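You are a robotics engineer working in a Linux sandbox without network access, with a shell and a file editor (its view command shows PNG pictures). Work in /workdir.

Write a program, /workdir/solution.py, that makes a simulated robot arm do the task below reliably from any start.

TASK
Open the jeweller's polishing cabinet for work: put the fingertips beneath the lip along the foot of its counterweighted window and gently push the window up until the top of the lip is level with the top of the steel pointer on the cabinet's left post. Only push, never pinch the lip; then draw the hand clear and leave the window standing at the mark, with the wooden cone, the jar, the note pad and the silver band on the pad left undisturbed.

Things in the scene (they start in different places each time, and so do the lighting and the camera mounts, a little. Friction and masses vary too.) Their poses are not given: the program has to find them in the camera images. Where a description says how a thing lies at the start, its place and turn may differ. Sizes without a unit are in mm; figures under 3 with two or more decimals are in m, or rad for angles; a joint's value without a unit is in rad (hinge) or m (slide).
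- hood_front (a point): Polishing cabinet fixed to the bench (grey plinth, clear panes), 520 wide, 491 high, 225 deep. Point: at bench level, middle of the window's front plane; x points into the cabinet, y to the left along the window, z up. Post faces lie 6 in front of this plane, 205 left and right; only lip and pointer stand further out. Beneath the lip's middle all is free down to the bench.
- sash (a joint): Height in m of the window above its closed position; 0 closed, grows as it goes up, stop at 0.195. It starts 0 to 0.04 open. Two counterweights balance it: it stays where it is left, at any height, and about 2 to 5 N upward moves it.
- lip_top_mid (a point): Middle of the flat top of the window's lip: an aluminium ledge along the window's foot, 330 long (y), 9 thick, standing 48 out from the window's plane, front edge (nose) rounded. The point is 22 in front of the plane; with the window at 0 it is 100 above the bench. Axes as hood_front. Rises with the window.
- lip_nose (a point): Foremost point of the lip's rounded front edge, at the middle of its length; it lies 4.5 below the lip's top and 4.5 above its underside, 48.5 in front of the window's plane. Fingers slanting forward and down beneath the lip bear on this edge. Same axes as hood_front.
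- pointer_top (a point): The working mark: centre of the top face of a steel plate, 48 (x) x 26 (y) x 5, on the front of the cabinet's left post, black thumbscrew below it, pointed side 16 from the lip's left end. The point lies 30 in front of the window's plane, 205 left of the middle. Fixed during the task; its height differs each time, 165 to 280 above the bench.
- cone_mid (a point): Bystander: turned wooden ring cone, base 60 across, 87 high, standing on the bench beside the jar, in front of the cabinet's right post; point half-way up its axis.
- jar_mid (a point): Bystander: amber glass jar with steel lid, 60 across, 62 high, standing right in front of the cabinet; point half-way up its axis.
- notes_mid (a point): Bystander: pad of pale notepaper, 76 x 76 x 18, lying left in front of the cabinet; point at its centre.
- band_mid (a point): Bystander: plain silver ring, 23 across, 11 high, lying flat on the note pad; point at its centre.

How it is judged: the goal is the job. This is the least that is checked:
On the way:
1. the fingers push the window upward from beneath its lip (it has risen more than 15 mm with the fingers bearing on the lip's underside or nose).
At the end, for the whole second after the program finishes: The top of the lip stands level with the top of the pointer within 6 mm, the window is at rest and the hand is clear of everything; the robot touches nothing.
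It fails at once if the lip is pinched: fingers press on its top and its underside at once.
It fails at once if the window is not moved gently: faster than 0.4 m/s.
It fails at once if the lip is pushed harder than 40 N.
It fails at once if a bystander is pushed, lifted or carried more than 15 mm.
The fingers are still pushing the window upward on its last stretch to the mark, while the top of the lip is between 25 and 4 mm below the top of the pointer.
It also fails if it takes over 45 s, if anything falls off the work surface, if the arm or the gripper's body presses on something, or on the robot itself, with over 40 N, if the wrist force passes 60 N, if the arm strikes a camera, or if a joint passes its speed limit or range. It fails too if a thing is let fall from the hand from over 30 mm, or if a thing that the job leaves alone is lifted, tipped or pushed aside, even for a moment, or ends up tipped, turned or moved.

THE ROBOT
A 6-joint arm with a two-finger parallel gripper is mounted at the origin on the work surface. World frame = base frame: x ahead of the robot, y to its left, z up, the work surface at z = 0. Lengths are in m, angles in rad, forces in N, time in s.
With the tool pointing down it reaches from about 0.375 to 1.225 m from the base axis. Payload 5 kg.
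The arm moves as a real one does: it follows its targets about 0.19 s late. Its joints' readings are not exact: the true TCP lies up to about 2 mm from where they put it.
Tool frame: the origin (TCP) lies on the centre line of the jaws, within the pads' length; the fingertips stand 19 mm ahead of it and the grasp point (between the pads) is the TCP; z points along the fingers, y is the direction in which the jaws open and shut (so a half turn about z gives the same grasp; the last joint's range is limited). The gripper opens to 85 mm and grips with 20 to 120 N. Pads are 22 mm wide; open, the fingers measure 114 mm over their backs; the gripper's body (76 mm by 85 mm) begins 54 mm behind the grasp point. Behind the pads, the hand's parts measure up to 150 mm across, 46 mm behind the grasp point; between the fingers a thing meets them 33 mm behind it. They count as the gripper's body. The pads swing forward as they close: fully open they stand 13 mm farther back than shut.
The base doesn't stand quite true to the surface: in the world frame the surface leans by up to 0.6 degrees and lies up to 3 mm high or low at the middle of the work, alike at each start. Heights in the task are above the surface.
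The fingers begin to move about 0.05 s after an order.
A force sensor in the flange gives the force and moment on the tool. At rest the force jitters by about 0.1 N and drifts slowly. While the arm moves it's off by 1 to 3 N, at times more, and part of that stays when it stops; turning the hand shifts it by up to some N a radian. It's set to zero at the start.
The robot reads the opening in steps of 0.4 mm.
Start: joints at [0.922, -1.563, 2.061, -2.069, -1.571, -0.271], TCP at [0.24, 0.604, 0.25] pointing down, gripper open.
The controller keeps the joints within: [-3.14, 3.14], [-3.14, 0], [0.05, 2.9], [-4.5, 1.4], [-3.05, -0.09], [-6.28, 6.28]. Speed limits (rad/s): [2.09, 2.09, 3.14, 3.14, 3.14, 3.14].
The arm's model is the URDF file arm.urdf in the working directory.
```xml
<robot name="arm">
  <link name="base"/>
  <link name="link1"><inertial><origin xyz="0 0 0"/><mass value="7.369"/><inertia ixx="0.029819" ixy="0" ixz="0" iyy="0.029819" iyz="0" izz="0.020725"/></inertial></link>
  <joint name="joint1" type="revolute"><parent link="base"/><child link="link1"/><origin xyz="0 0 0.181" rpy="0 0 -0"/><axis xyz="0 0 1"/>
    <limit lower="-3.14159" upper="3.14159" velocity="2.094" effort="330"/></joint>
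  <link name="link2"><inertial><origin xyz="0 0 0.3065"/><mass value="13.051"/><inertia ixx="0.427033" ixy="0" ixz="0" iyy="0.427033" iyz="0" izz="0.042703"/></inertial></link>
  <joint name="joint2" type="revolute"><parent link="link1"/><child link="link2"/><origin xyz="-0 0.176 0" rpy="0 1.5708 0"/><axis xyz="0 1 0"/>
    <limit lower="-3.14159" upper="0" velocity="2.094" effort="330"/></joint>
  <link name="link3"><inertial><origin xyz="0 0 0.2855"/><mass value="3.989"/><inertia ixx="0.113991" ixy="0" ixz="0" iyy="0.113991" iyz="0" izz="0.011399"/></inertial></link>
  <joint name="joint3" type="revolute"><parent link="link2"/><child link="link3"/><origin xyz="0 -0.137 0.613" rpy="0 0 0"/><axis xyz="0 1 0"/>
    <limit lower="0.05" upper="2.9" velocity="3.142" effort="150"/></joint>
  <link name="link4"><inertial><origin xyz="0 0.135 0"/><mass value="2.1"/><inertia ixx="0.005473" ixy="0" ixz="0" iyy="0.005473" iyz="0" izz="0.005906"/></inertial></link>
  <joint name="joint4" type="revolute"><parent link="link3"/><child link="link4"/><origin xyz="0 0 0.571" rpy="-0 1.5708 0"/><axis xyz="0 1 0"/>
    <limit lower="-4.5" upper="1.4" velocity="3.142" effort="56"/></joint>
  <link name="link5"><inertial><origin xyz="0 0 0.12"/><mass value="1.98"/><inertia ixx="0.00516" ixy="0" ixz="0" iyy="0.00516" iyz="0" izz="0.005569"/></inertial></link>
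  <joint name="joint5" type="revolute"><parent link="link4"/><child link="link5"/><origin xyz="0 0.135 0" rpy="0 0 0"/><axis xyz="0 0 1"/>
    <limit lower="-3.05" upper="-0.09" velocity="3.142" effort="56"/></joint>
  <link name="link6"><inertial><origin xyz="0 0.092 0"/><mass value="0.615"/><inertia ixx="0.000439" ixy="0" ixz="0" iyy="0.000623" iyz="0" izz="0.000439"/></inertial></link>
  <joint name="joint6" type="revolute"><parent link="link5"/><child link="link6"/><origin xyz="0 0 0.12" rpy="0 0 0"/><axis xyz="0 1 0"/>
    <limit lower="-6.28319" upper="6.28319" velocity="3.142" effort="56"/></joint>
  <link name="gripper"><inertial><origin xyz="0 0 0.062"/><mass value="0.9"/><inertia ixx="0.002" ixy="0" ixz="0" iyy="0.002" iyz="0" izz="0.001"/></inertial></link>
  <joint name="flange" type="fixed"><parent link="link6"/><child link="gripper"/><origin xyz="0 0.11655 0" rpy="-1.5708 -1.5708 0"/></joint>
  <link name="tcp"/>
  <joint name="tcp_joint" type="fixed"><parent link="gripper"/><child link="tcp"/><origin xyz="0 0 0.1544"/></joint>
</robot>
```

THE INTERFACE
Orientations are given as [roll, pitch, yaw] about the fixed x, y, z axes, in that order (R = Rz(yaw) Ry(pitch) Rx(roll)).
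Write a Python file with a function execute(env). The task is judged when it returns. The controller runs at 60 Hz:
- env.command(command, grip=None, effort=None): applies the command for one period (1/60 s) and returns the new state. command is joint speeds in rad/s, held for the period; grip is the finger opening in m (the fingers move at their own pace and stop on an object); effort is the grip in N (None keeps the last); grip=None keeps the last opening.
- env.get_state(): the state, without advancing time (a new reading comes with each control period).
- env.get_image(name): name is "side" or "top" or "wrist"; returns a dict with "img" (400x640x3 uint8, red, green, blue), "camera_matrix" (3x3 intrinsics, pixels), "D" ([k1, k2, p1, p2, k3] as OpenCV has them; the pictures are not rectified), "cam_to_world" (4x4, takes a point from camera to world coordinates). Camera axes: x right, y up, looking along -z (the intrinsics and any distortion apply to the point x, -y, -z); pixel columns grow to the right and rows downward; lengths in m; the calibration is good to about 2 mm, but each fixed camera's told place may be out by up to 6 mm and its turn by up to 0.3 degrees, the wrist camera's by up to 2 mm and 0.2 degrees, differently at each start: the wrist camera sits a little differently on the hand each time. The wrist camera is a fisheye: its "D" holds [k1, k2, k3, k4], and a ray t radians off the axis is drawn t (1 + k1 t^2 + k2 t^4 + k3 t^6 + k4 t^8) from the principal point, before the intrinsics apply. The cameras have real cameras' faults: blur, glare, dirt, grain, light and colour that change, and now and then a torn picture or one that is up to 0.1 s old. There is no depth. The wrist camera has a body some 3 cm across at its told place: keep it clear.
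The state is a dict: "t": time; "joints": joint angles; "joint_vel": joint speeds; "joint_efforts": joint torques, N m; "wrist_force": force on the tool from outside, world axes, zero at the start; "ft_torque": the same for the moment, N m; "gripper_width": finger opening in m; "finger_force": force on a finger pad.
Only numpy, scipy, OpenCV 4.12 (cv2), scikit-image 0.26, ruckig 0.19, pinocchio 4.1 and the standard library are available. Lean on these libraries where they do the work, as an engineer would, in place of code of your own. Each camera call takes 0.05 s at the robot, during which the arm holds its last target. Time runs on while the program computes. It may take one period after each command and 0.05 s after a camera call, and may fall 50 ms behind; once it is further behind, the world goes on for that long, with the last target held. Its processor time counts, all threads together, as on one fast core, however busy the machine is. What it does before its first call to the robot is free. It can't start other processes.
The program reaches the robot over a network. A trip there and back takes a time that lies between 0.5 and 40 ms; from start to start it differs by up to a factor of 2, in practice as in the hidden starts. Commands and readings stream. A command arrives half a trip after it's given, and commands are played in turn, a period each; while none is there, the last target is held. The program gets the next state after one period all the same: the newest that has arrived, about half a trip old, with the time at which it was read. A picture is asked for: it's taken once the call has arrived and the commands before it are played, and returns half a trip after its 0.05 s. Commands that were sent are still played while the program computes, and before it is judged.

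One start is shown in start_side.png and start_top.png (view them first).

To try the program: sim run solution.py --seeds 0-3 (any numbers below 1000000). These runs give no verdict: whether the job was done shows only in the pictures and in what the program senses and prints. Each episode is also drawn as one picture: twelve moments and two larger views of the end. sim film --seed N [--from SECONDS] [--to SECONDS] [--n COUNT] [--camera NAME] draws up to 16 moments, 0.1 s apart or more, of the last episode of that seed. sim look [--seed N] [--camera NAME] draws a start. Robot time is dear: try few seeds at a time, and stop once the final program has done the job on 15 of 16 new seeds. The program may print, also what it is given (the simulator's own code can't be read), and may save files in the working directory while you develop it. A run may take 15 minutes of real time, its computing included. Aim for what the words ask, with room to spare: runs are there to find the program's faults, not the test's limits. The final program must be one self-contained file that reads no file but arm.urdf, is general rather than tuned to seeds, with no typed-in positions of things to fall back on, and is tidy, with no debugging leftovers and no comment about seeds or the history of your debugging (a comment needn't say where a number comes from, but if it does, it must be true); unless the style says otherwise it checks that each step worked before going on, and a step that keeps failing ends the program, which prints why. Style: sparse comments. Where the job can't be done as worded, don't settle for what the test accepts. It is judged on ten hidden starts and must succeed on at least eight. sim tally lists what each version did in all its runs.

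View /workdir/start_side.png

View /workdir/start_top.png

```bash
cd /workdir; ls -la; sim --help; nproc; python -V
```

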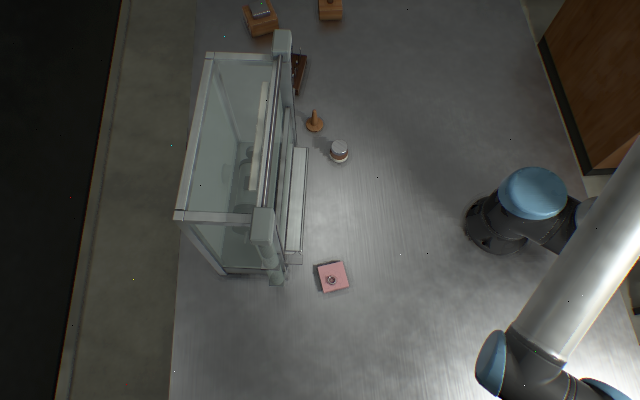

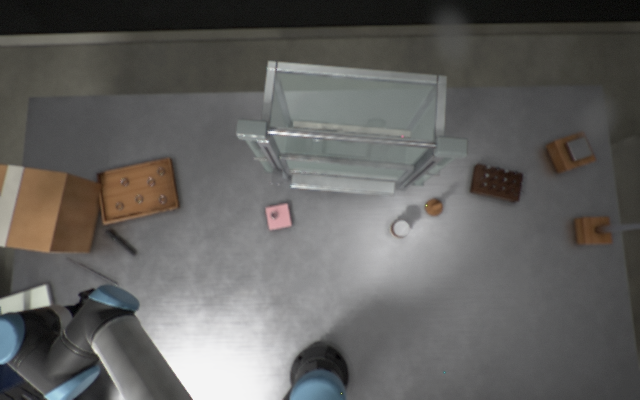

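```text
total 536
drwxr-xr-x  3 agent agent   4096 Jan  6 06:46 .
drwxr-xr-x 23 root  root    4096 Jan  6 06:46 ..
-rw-r--r--  1 agent agent   2861 Jan  1  1970 arm.urdf
drwxr-xr-x  2 agent agent   4096 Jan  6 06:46 pics
-rw-r--r--  1 agent agent 243757 Jan  1  1970 start_side.png
-rw-r--r--  1 agent agent 284032 Jan  1  1970 start_top.png
usage: sim [-h] {run,look,film,tally} ...

positional arguments:
  {run,look,film,tally}

options:
  -h, --help            show this help message and exit
4
Python 3.13.15
```

```bash
cd /workdir; sim run --help; sim look --help; sim film --help; ls pics; for s in 1 2 3; do sim look --seed $s; done; sim look --seed 1 --camera wrist
```

```text
usage: sim run [-h] [--seeds SEEDS] [--film] program

positional arguments:
  program

options:
  -h, --help     show this help message and exit
  --seeds SEEDS
  --film
usage: sim look [-h] [--seed SEED] [--camera CAMERA]

options:
  -h, --help       show this help message and exit
  --seed SEED
  --camera CAMERA
usage: sim film [-h] [--seed SEED] [--from START] [--to STOP] [--n N]
                [--camera CAMERA]

options:
  -h, --help       show this help message and exit
  --seed SEED
  --from START
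  --to STOP
  --n N
  --camera CAMERA
picture: /workdir/pics/look_1.png
picture: /workdir/pics/look_2.png
picture: /workdir/pics/look_3.png
picture: /workdir/pics/look_4.png
```

View /workdir/pics/look_1.png

View /workdir/pics/look_2.png

View /workdir/pics/look_3.png

View /workdir/pics/look_4.png

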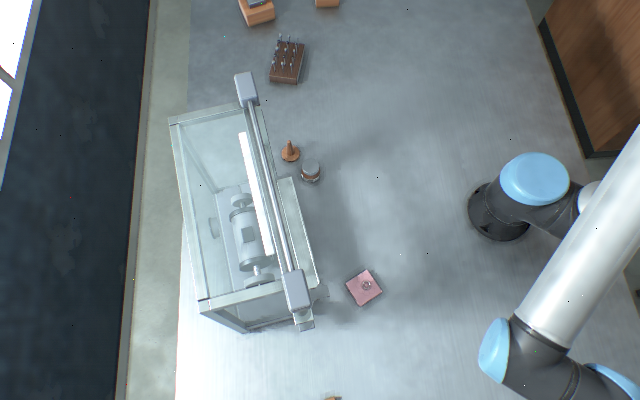

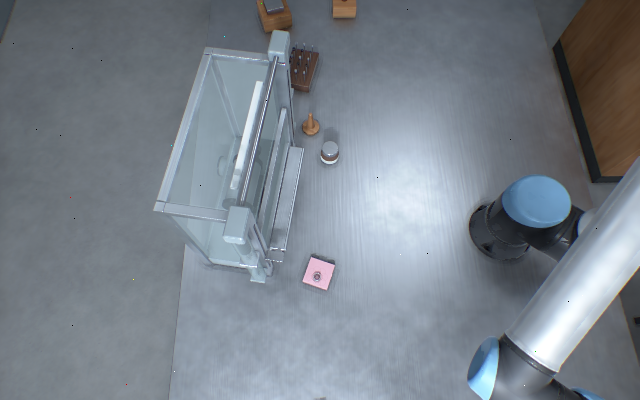

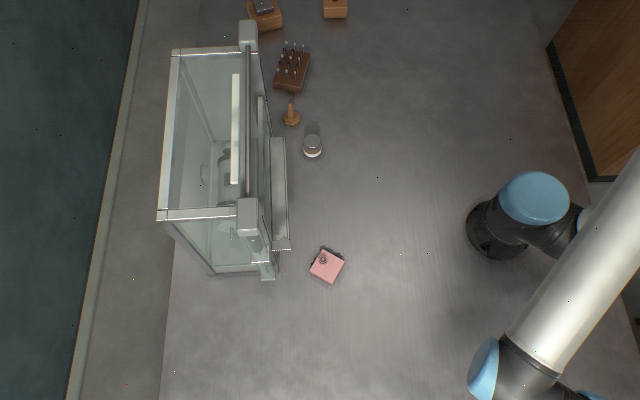

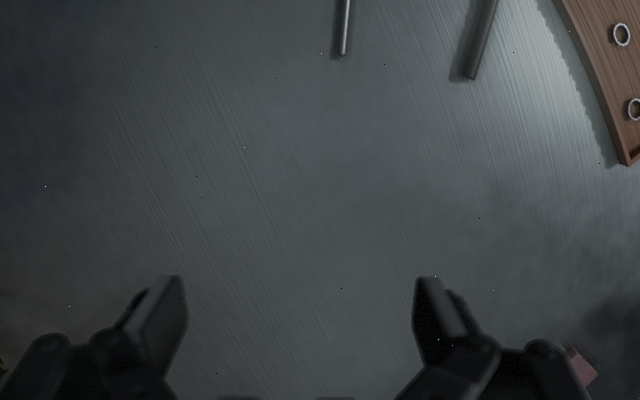

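```bash
cd /workdir; mkdir -p dev data; cat > dev/probe0.py <<'E'
import numpy as np, pickle, time, pinocchio as pin
def execute(env):
    np.set_printoptions(precision=4,suppress=True)
    m=pin.buildModelFromUrdf('arm.urdf');d=m.createData()
    s=env.get_state();print(s)
    pin.framesForwardKinematics(m,d,np.array(s['joints']))
    T=d.oMf[m.getFrameId('tcp')].homogeneous;print(T)
    o={}
    for n in ['side','top','wrist']:
        im=env.get_image(n);o[n]=im
        print(n,{k:np.array(v) for k,v in im.items() if k!='img'})
    print(np.linalg.inv(T)@np.array(im['cam_to_world']))
    pickle.dump(o,open('data/p0_%d.pkl'%(time.time()*1000%1e8),'wb'))
E
sim run dev/probe0.py --seeds 0-1; ls data
```

```text
seed 0: ran (1.52 s)
  peaks (forces smoothed over 0.04 s; joint_speed as a share of its limit): {'wrist_N': 0.02, 'joint_speed': 0.0}
  printed:
    {'t': 0.0, 'joints': array([ 0.922 , -1.5633,  2.0612, -2.0688, -1.5708, -0.271 ]), 'joint_vel': array([ 0.0001, -0.0003, -0.0011, -0.0003, -0.0008,  0.    ]), 'joint_efforts': array([ -0.2747, -41.5607, -41.5728,  -4.1373,   0.0002,   0.0041]), 'wrist_force': array([0., 0., 0.]), 'ft_torque': array([-0.    , -0.0005,  0.0003]), 'finger_force': 0.0, 'gripper_width': 0.085376}
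    [[ 0.3689  0.9295  0.0001  0.2398]
     [ 0.9295 -0.3689  0.0001  0.6042]
     [ 0.0001  0.     -1.      0.2503]
     [ 0.      0.      0.      1.    ]]
    side {'camera_matrix': array([[425.21 ,   0.   , 317.53 ],
           [  0.   , 425.21 , 198.465],
           [  0.   ,   0.   ,   1.   ]]), 'D': array([0., 0., 0., 0., 0.]), 'cam_to_world': array([[-0.9992, -0.0277,  0.0284,  0.5927],
           [ 0.0365, -0.9221,  0.3853,  0.4047],
           [ 0.0155,  0.386 ,  0.9224,  1.2204],
           [ 0.    ,  0.    ,  0.    ,  1.    ]])}
    top {'camera_matrix': array([[384.2167,   0.    , 321.6667],
           [  0.    , 384.0944, 199.2389],
           [  0.    ,   0.    ,   1.    ]]), 'D': array([ 0.0076, -0.0499, -0.0001, -0.0005,  0.0331]), 'cam_to_world': array([[-0.0073,  0.9871, -0.1601,  0.378 ],
           [-0.9999, -0.006 ,  0.0088, -0.0249],
           [ 0.0077,  0.1602,  0.9871,  1.3001],
           [ 0.    ,  0.    ,  0.    ,  1.    ]])}
    wrist {'camera_matrix': array([[419.3,   0. , 319.5],
           [  0. , 419. , 199.5],
           [  0. ,   0. ,   1. ]]), 'D': array([-0.012,  0.   ,  0.   ,  0.   ]), 'cam_to_world': array([[ 0.9293,  0.3512,  0.1145,  0.2758],
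           [-0.3694,  0.8827,  0.2906,  0.6755],
           [ 0.001 , -0.3123,  0.95  ,  0.3741],
           [ 0.    ,  0.    ,  0.    ,  1.    ]])}
    [[-0.0005  0.95    0.3124  0.0796]
     [ 1.      0.0008 -0.0008  0.0072]
     [-0.001   0.3124 -0.95   -0.1238]
     [ 0.      0.      0.      1.    ]]
seed 1: ran (1.52 s)
  peaks (forces smoothed over 0.04 s; joint_speed as a share of its limit): {'wrist_N': 0.02, 'joint_speed': 0.0}
  printed:
    {'t': 0.0, 'joints': array([ 0.922 , -1.5633,  2.0612, -2.0688, -1.5708, -0.271 ]), 'joint_vel': array([-0.0006,  0.0001, -0.001 ,  0.0001,  0.0011,  0.0009]), 'joint_efforts': array([ -0.2725, -41.5741, -41.5677,  -4.1358,   0.0115,   0.0095]), 'wrist_force': array([0., 0., 0.]), 'ft_torque': array([0.0062, 0.0041, 0.0023]), 'finger_force': 0.0, 'gripper_width': 0.085376}
    [[ 0.3689  0.9295  0.0001  0.2398]
     [ 0.9295 -0.3689  0.0001  0.6042]
     [ 0.0001  0.     -1.      0.2503]
     [ 0.      0.      0.      1.    ]]
    side {'camera_matrix': array([[425.21 ,   0.   , 317.53 ],
           [  0.   , 425.21 , 198.465],
           [  0.   ,   0.   ,   1.   ]]), 'D': array([0., 0., 0., 0., 0.]), 'cam_to_world': array([[-0.9964, -0.0787,  0.0301,  0.5923],
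           [ 0.0842, -0.92  ,  0.3828,  0.4191],
           [-0.0025,  0.3839,  0.9234,  1.2347],
           [ 0.    ,  0.    ,  0.    ,  1.    ]])}
    top {'camera_matrix': array([[384.2167,   0.    , 321.6667],
           [  0.    , 384.0944, 199.2389],
           [  0.    ,   0.    ,   1.    ]]), 'D': array([ 0.0076, -0.0499, -0.0001, -0.0005,  0.0331]), 'cam_to_world': array([[-0.0199,  0.9855, -0.1686,  0.3606],
           [-0.9998, -0.0193,  0.0051, -0.0142],
           [ 0.0018,  0.1687,  0.9857,  1.3212],
           [ 0.    ,  0.    ,  0.    ,  1.    ]])}
    wrist {'camera_matrix': array([[419.3,   0. , 319.5],
           [  0. , 419. , 199.5],
           [  0. ,   0. ,   1. ]]), 'D': array([-0.012,  0.   ,  0.   ,  0.   ]), 'cam_to_world': array([[ 0.9293,  0.3512,  0.1145,  0.2758],
           [-0.3694,  0.8827,  0.2906,  0.6755],
           [ 0.001 , -0.3123,  0.95  ,  0.3741],
           [ 0.    ,  0.    ,  0.    ,  1.    ]])}
    [[-0.0005  0.9499  0.3124  0.0796]
     [ 1.      0.0008 -0.0008  0.0072]
     [-0.001   0.3124 -0.9499 -0.1238]
     [ 0.      0.      0.      1.    ]]
2 run
p0_18045842.pkl
p0_18046628.pkl
```

```bash
cd /workdir; cat > dev/z.py <<'E'
import pickle,glob,cv2,numpy as np
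rows=[]
for f in sorted(glob.glob('data/p0_*')):
    o=pickle.load(open(f,'rb'))
    a=cv2.resize(o['top']['img'][30:280,190:490],None,fx=3,fy=3,interpolation=cv2.INTER_CUBIC)
    b=cv2.resize(o['side']['img'][20:350,140:400],None,fx=3,fy=3,interpolation=cv2.INTER_CUBIC)
    c=np.zeros((990,1680,3),np.uint8);c[:750,:900]=a;c[:,900:]=b
    cv2.imwrite('pics/z%d.png'%len(rows),c[...,::-1]);rows.append(1)
E
python dev/z.py
```

View /workdir/pics/z0.png

View /workdir/pics/z1.png

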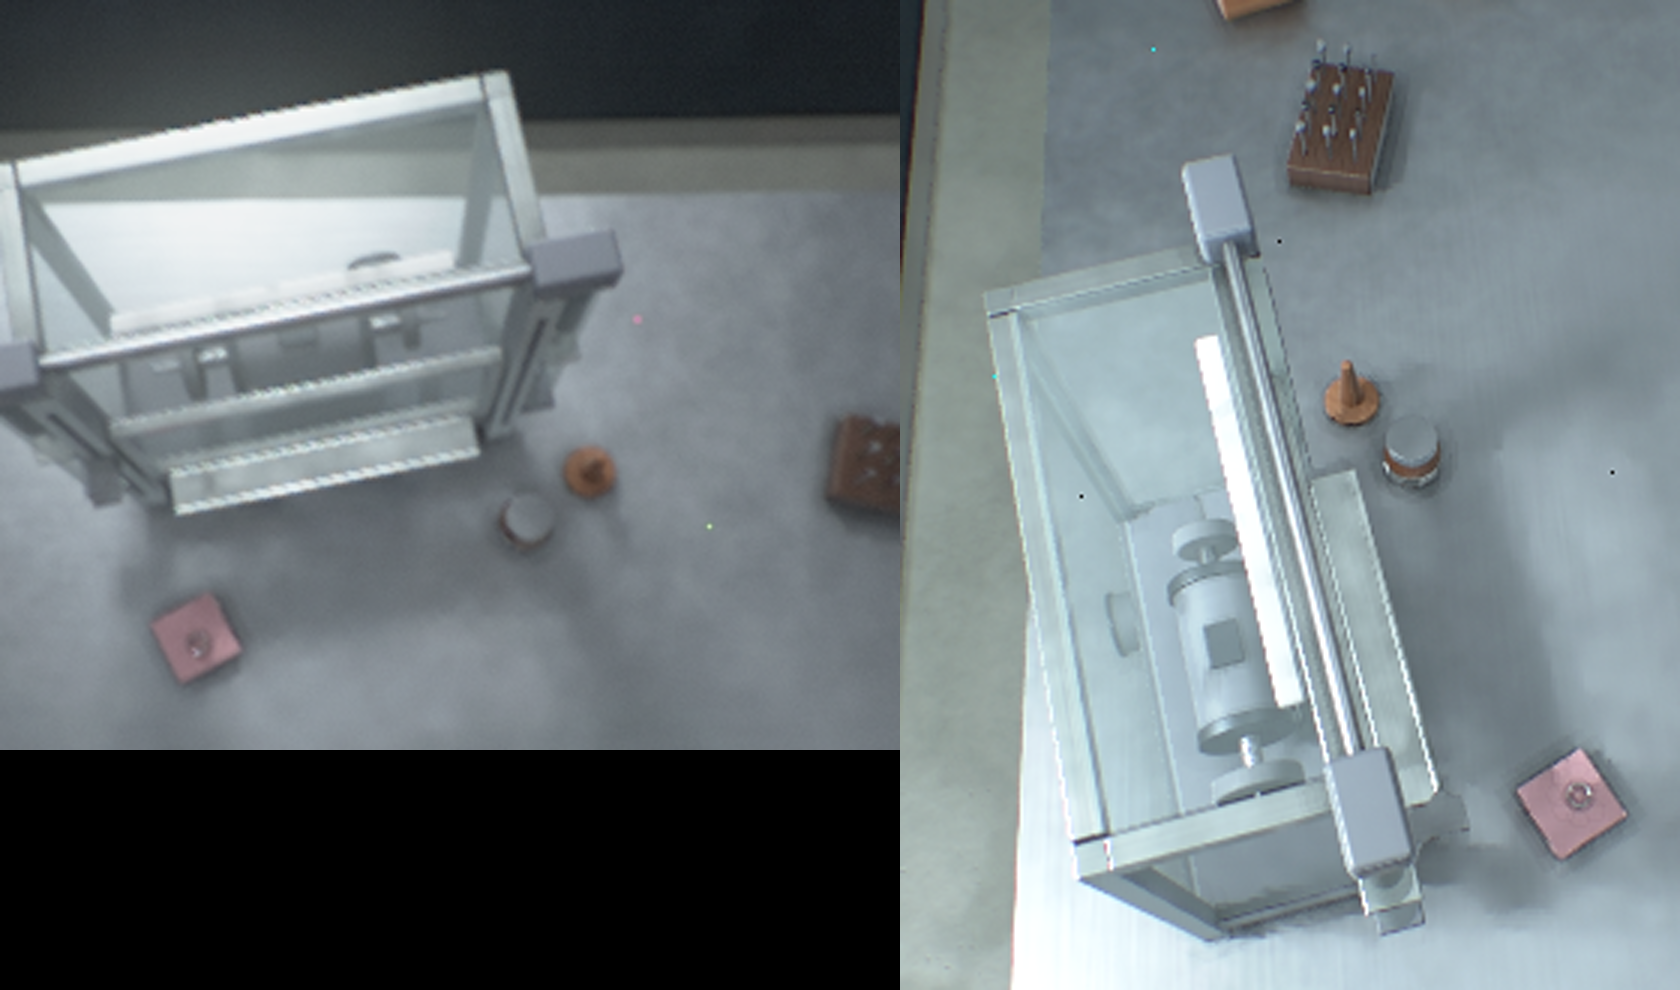

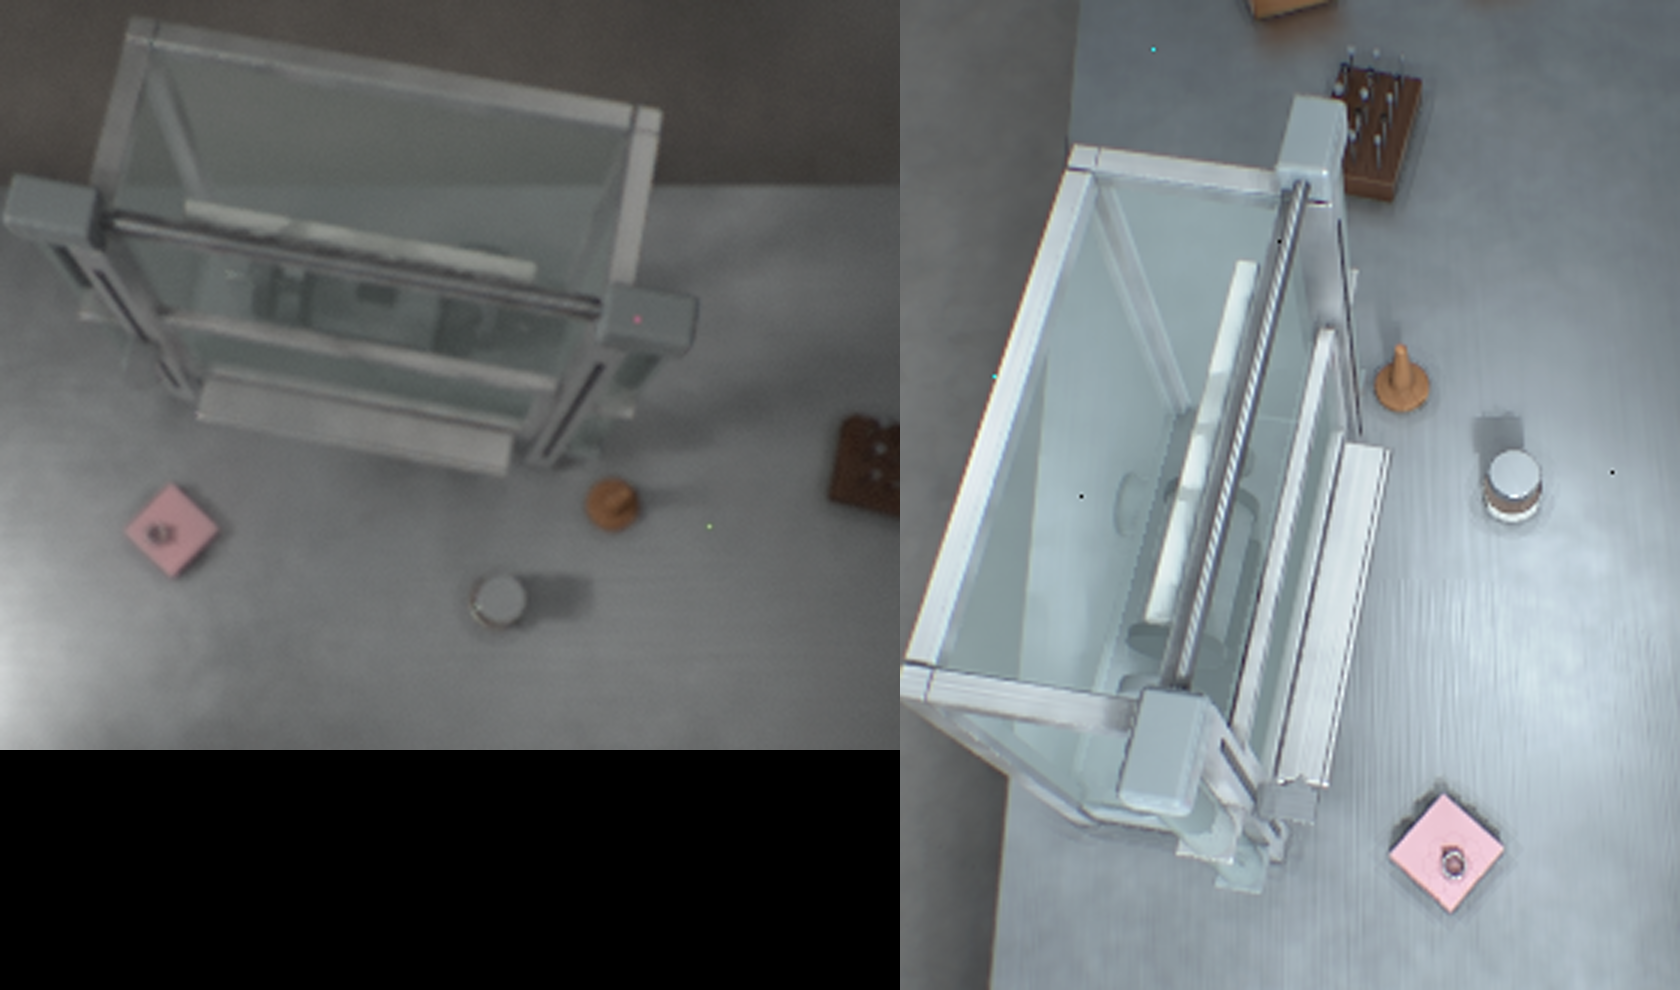

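```bash
cd /workdir; cat > dev/tri.py <<'E'
import pickle,glob,cv2,numpy as np
np.set_printoptions(precision=4,suppress=True)
fs=sorted(glob.glob('data/p0_*'))
def ray(im,p):
    n=cv2.undistortPoints(np.array([[p]],float),np.array(im['camera_matrix']),np.array(im['D']))[0,0]
    T=np.array(im['cam_to_world']);d=T[:3,:3]@[n[0],-n[1],-1];return T[:3,3],d/np.linalg.norm(d)
def tri(rs):
    A=sum(np.eye(3)-np.outer(d,d) for o,d in rs);b=sum((np.eye(3)-np.outer(d,d))@o for o,d in rs)
    p=np.linalg.solve(A,b);return p,max(np.linalg.norm(np.cross(p-o,d)) for o,d in rs)
P=[{'lipR':((479,455),(1355,471)),'lipL':((176,515),(1440,792)),'backR':((507,70),(984,292)),'capRback':((612,231),(1183,165)),'capRfront':((623,270),(1230,155)),'capRin':((535,283),(1253,228))},
{'lipR':((508,474),(1391,450)),'lipL':((197,417),(1328,786)),'backR':((661,110),(1073,146)),'backL':((131,17),(903,683)),'capRback':((697,296),(1294,96)),'capRfront':((693,343),(1343,101)),'capLback':((13,176),(1119,795)),'capLfront':((3,218),(1188,808))}]
for f,pp in zip(fs,P):
    o=pickle.load(open(f,'rb'));print(f,o['top']['cam_to_world'][0,3]);R={}
    for k,(a,b) in pp.items():
        a=(np.array(a)-1)/3+[190,30];b=(np.array(b)-[901,1])/3+[140,20]
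        R[k],e=tri([ray(o['top'],a),ray(o['side'],b)]);print(k,R[k],round(e,4))
    y=R['lipL']-R['lipR'];yaw=np.arctan2(-y[0],y[1]);c,s=np.cos(yaw),np.sin(yaw);M=np.array([[c,-s,0],[s,c,0],[0,0,1]])
    org=(R['lipL']+R['lipR'])/2+M@[.048,0,0];org[2]=0;print('pose',org,yaw)
    for k in R:print('  ',k,M.T@(R[k]-org))
E
python dev/tri.py
```

```text
data/p0_18045842.pkl 0.36056680379682554
lipR [ 0.6228 -0.1104  0.1316] 0.0032
lipL [0.5658 0.2054 0.141 ] 0.0061
backR [ 0.8695 -0.1167  0.4599] 0.0022
capRback [ 0.719  -0.1894  0.4909] 0.0047
capRfront [ 0.6861 -0.1956  0.4917] 0.0036
capRin [ 0.6723 -0.1266  0.499 ] 0.0017
pose [0.6416 0.056  0.    ] 0.17864506210726147
   lipR [-0.048  -0.1605  0.1316]
   lipL [-0.048   0.1605  0.141 ]
   backR [ 0.1936 -0.2104  0.4599]
   capRback [ 0.0326 -0.2553  0.4909]
   capRfront [-0.0009 -0.2555  0.4917]
   capRin [-0.0022 -0.1852  0.499 ]
data/p0_18046628.pkl 0.37796360463609563
lipR [ 0.6011 -0.1505  0.1171] 0.0052
lipL [0.6627 0.1741 0.1234] 0.005
backR [ 0.8301 -0.2429  0.4514] 0.004
backL [0.9001 0.1742 0.467 ] 0.0051
capRback [ 0.6626 -0.2528  0.4892] 0.0044
capRfront [ 0.6272 -0.2485  0.4879] 0.0044
capLback [0.7586 0.2523 0.4902] 0.0035
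capLfront [0.7222 0.2594 0.4905] 0.007
pose [0.6791 0.0029 0.    ] -0.1875726124528665
   lipR [-0.048  -0.1652  0.1171]
   lipL [-0.048   0.1652  0.1234]
   backR [ 0.1942 -0.2133  0.4514]
   backL [0.1852 0.2095 0.467 ]
   capRback [ 0.0314 -0.2543  0.4892]
   capRfront [-0.0042 -0.2566  0.4879]
   capLback [0.0316 0.2599 0.4902]
   capLfront [-0.0055  0.2601  0.4905]
```

```bash
cd /workdir; cat > dev/arm.py <<'E'
import numpy as np, pinocchio as pin
from ruckig import Ruckig, InputParameter, Trajectory
from scipy.spatial.transform import Rotation
DT=1/60
M=pin.buildModelFromUrdf('arm.urdf');D=M.createData();F=M.getFrameId('tcp')
def fk(q):
    pin.framesForwardKinematics(M,D,np.asarray(q,float));return D.oMf[F].homogeneous.copy()
def ik(T,q):
    q=np.array(q,float);G=pin.SE3(T)
    for _ in range(100):
        pin.framesForwardKinematics(M,D,q)
        e=pin.log6(D.oMf[F].actInv(G)).vector
        if np.linalg.norm(e)<1e-6:return q
        J=pin.computeFrameJacobian(M,D,q,F)
        dq=np.linalg.solve(J.T@J+1e-6*np.eye(6),J.T@e);q+=dq*min(1,.3/np.abs(dq).max())
    return None
def cab(p):
    T=np.eye(4);T[:3,:3]=Rotation.from_euler('z',p[2]).as_matrix();T[:2,3]=p[:2];return T
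def tool(p,slant,head=0):
    T=np.eye(4);T[:3,:3]=Rotation.from_euler('ZYZ',[head,np.pi/2+slant,np.pi]).as_matrix();T[:3,3]=p;return T
def view(c,slant,head=0):
    T=tool(c,slant,head);T[:3,3]-=T[:3,:3]@[.08,.007,-.124];return T
QN=np.array([-.2,-1.5,2.4,-3.2,-1.57,0])
def links(q):
    fk(q);return [D.oMi[i].translation.copy() for i in range(1,7)]
E
cat > dev/reach.py <<'E'
import sys;sys.path.insert(0,'dev')
from arm import *
np.set_printoptions(precision=2,suppress=True)
r=np.radians
print(tool([0,0,0],r(40)))
V={'push':tool([-.06,0,.06],r(40)),'pre':tool([-.10,0,.06],r(40)),'top':tool([-.06,0,.28],r(40)),'a':view([-.18,.12,.45],r(35)),'b':view([-.2,.25,.36],r(20),r(-20)),'c':view([-.2,.2,.33],r(15)),'d':view([-.17,0,.4],r(35)),'e':view([-.2,.3,.4],r(25),r(-30))}
for k,v in V.items():
  for p in [(.62,-.06,.25),(.62,-.06,-.25),(.62,.06,.25),(.7,.06,-.25),(.64,.056,.18),(.68,0,-.19)]:
    q=ik(cab(p)@v,QN)
    print(k,p,q, None if q is None else (links(q)[3],links(q)[5]))
E
python dev/reach.py
```

```text
[[ 0.64  0.    0.77  0.  ]
 [ 0.   -1.    0.    0.  ]
 [ 0.77  0.   -0.64  0.  ]
 [ 0.    0.    0.    1.  ]]
push (0.62, -0.06, 0.25) [-0.81 -1.17  2.75 -3.68 -0.84 -0.85] (array([ 0.19, -0.14,  0.17]), array([ 0.36, -0.13,  0.23]))
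push (0.62, -0.06, -0.25) [-0.49 -1.04  2.74 -4.13 -1.39 -0.15] (array([ 0.23, -0.08,  0.14]), array([0.36, 0.01, 0.23]))
push (0.62, 0.06, 0.25) [-0.52 -1.09  2.76 -3.95 -1.01 -0.56] (array([ 0.21, -0.08,  0.16]), array([ 0.36, -0.01,  0.23]))
push (0.7, 0.06, -0.25) [-0.11 -1.05  2.55 -3.94 -1.68  0.09] (array([0.35, 0.  , 0.14]), array([0.44, 0.13, 0.23]))
push (0.64, 0.056, 0.18) [-0.46 -1.08  2.72 -3.98 -1.1  -0.45] (array([ 0.24, -0.07,  0.15]), array([0.38, 0.01, 0.23]))
push (0.68, 0, -0.19) [-0.31 -1.05  2.62 -4.01 -1.48 -0.07] (array([ 0.3 , -0.05,  0.14]), array([0.42, 0.05, 0.23]))
pre (0.62, -0.06, 0.25) [-0.92 -1.21  2.82 -3.62 -0.79 -0.99] (array([ 0.15, -0.13,  0.18]), array([ 0.32, -0.14,  0.23]))
pre (0.62, -0.06, -0.25) [-0.52 -1.    2.82 -4.24 -1.36 -0.18] (array([ 0.19, -0.06,  0.14]), array([0.32, 0.02, 0.23]))
pre (0.62, 0.06, 0.25) [-0.62 -1.08  2.85 -4.   -0.95 -0.65] (array([ 0.17, -0.07,  0.16]), array([ 0.32, -0.02,  0.23]))
pre (0.7, 0.06, -0.25) [-0.1  -1.05  2.61 -4.   -1.69  0.1 ] (array([0.31, 0.01, 0.14]), array([0.4 , 0.14, 0.23]))
pre (0.64, 0.056, 0.18) [-0.54 -1.06  2.81 -4.05 -1.04 -0.51] (array([ 0.19, -0.07,  0.15]), array([0.34, 0.  , 0.23]))
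pre (0.68, 0, -0.19) [-0.32 -1.05  2.69 -4.09 -1.47 -0.08] (array([ 0.26, -0.05,  0.14]), array([0.38, 0.06, 0.23]))
top (0.62, -0.06, 0.25) [-0.81 -1.91  2.6  -2.8  -0.84 -0.85] (array([ 0.19, -0.14,  0.39]), array([ 0.36, -0.13,  0.45]))
top (0.62, -0.06, -0.25) [-0.49 -1.84  2.63 -3.23 -1.39 -0.15] (array([ 0.23, -0.08,  0.36]), array([0.36, 0.01, 0.45]))
top (0.62, 0.06, 0.25) [-0.52 -1.9   2.64 -3.02 -1.01 -0.56] (array([ 0.21, -0.08,  0.38]), array([ 0.36, -0.01,  0.45]))
top (0.7, 0.06, -0.25) [-0.11 -1.62  2.47 -3.29 -1.68  0.09] (array([0.35, 0.  , 0.36]), array([0.44, 0.13, 0.45]))
top (0.64, 0.056, 0.18) [-0.46 -1.83  2.61 -3.12 -1.1  -0.45] (array([ 0.24, -0.07,  0.37]), array([0.38, 0.01, 0.45]))
top (0.68, 0, -0.19) [-0.31 -1.69  2.54 -3.28 -1.48 -0.07] (array([ 0.3 , -0.05,  0.36]), array([0.42, 0.05, 0.45]))
a (0.62, -0.06, 0.25) [-0.84 -2.4   2.74 -2.49 -0.76 -0.84] (array([ 0.09, -0.04,  0.4 ]), array([ 0.25, -0.02,  0.47]))
a (0.62, -0.06, -0.25) [-0.08 -1.86  2.63 -3.29 -1.71  0.1 ] (array([0.24, 0.02, 0.37]), array([0.32, 0.15, 0.47]))
a (0.62, 0.06, 0.25) [-0.33 -2.18  2.75 -3.01 -1.11 -0.36] (array([ 0.14, -0.01,  0.38]), array([0.25, 0.1 , 0.47]))
a (0.7, 0.06, -0.25) [ 0.22 -1.6   2.42 -3.3  -1.95  0.29] (array([0.35, 0.12, 0.37]), array([0.4 , 0.27, 0.47]))
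a (0.64, 0.056, 0.18) [-0.21 -2.03  2.71 -3.17 -1.25 -0.23] (array([0.18, 0.  , 0.37]), array([0.28, 0.12, 0.47]))
a (0.68, 0, -0.19) [ 0.04 -1.72  2.53 -3.33 -1.76  0.14] (array([0.3 , 0.05, 0.37]), array([0.36, 0.19, 0.47]))
b (0.62, -0.06, 0.25) [-0.09 -1.45  2.9  -4.24 -1.58  0.  ] (array([0.15, 0.03, 0.22]), array([0.2 , 0.16, 0.34]))
b (0.62, -0.06, -0.25) [ 0.38 -1.27  2.47 -3.76 -2.47  0.47] (array([0.34, 0.18, 0.23]), array([0.36, 0.33, 0.34]))
b (0.62, 0.06, 0.25) [ 0.41 -1.37  2.72 -4.1  -2.04  0.19] (array([0.21, 0.13, 0.22]), array([0.2 , 0.28, 0.34]))
b (0.7, 0.06, -0.25) [ 0.52 -1.16  2.22 -3.51 -2.58  0.62] (array([0.44, 0.3 , 0.24]), array([0.44, 0.45, 0.34]))
b (0.64, 0.056, 0.18) [ 0.43 -1.33  2.64 -4.03 -2.13  0.23] (array([0.25, 0.16, 0.23]), array([0.24, 0.3 , 0.34]))
b (0.68, 0, -0.19) [ 0.43 -1.21  2.36 -3.72 -2.46  0.47] (array([0.39, 0.22, 0.23]), array([0.39, 0.37, 0.34]))
c (0.62, -0.06, 0.25) [-0.66 -1.03  3.   -4.71 -0.7  -0.32] (array([ 0.1 , -0.03,  0.18]), array([0.22, 0.05, 0.29]))
c (0.62, -0.06, -0.25) [ 0.17 -1.16  2.6  -4.3  -1.97  0.11] (array([0.31, 0.09, 0.18]), array([0.32, 0.23, 0.29]))
c (0.62, 0.06, 0.25) [-0.01 -1.16  2.84 -4.55 -1.32 -0.07] (array([0.18, 0.04, 0.18]), array([0.22, 0.17, 0.29]))
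c (0.7, 0.06, -0.25) [ 0.39 -1.08  2.34 -4.08 -2.18  0.19] (array([0.42, 0.21, 0.18]), array([0.4 , 0.35, 0.29]))
c (0.64, 0.056, 0.18) [ 0.08 -1.17  2.76 -4.46 -1.48 -0.03] (array([0.23, 0.06, 0.17]), array([0.25, 0.19, 0.29]))
c (0.68, 0, -0.19) [ 0.25 -1.12  2.48 -4.21 -1.99  0.12] (array([0.36, 0.13, 0.18]), array([0.36, 0.27, 0.29]))
d (0.62, -0.06, 0.25) [-1.01 -2.06  2.72 -2.65 -0.68 -1.05] (array([ 0.12, -0.12,  0.37]), array([ 0.29, -0.14,  0.42]))
d (0.62, -0.06, -0.25) [-0.52 -1.89  2.77 -3.4  -1.35 -0.16] (array([ 0.17, -0.05,  0.32]), array([0.3 , 0.03, 0.42]))
d (0.62, 0.06, 0.25) [-0.69 -2.04  2.78 -3.01 -0.85 -0.67] (array([ 0.14, -0.06,  0.34]), array([ 0.29, -0.02,  0.42]))
d (0.7, 0.06, -0.25) [-0.06 -1.61  2.59 -3.5  -1.72  0.11] (array([0.3 , 0.02, 0.32]), array([0.38, 0.15, 0.42]))
d (0.64, 0.056, 0.18) [-0.59 -1.93  2.76 -3.2  -0.96 -0.51] (array([ 0.16, -0.06,  0.33]), array([0.31, 0.  , 0.42]))
d (0.68, 0, -0.19) [-0.31 -1.71  2.67 -3.49 -1.47 -0.07] (array([ 0.24, -0.04,  0.32]), array([0.35, 0.07, 0.42]))
e (0.62, -0.06, 0.25) [ 0.27 -1.7   2.78 -3.73 -2.06  0.25] (array([0.17, 0.09, 0.28]), array([0.19, 0.23, 0.39]))
e (0.62, -0.06, -0.25) [ 0.49 -1.42  2.36 -3.09 -2.61  0.92] (array([0.36, 0.24, 0.32]), array([0.39, 0.4 , 0.39]))
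e (0.62, 0.06, 0.25) [ 0.62 -1.54  2.61 -3.57 -2.36  0.49] (array([0.21, 0.2 , 0.29]), array([0.19, 0.35, 0.39]))
e (0.7, 0.06, -0.25) [ 0.59 -1.26  2.1  -2.82 -2.66  1.11] (array([0.45, 0.35, 0.34]), array([0.47, 0.52, 0.39]))
e (0.64, 0.056, 0.18) [ 0.61 -1.49  2.54 -3.51 -2.41  0.54] (array([0.25, 0.22, 0.3 ]), array([0.23, 0.38, 0.39]))
e (0.68, 0, -0.19) [ 0.53 -1.33  2.26 -3.1  -2.6   0.89] (array([0.4 , 0.28, 0.32]), array([0.42, 0.45, 0.39]))
```

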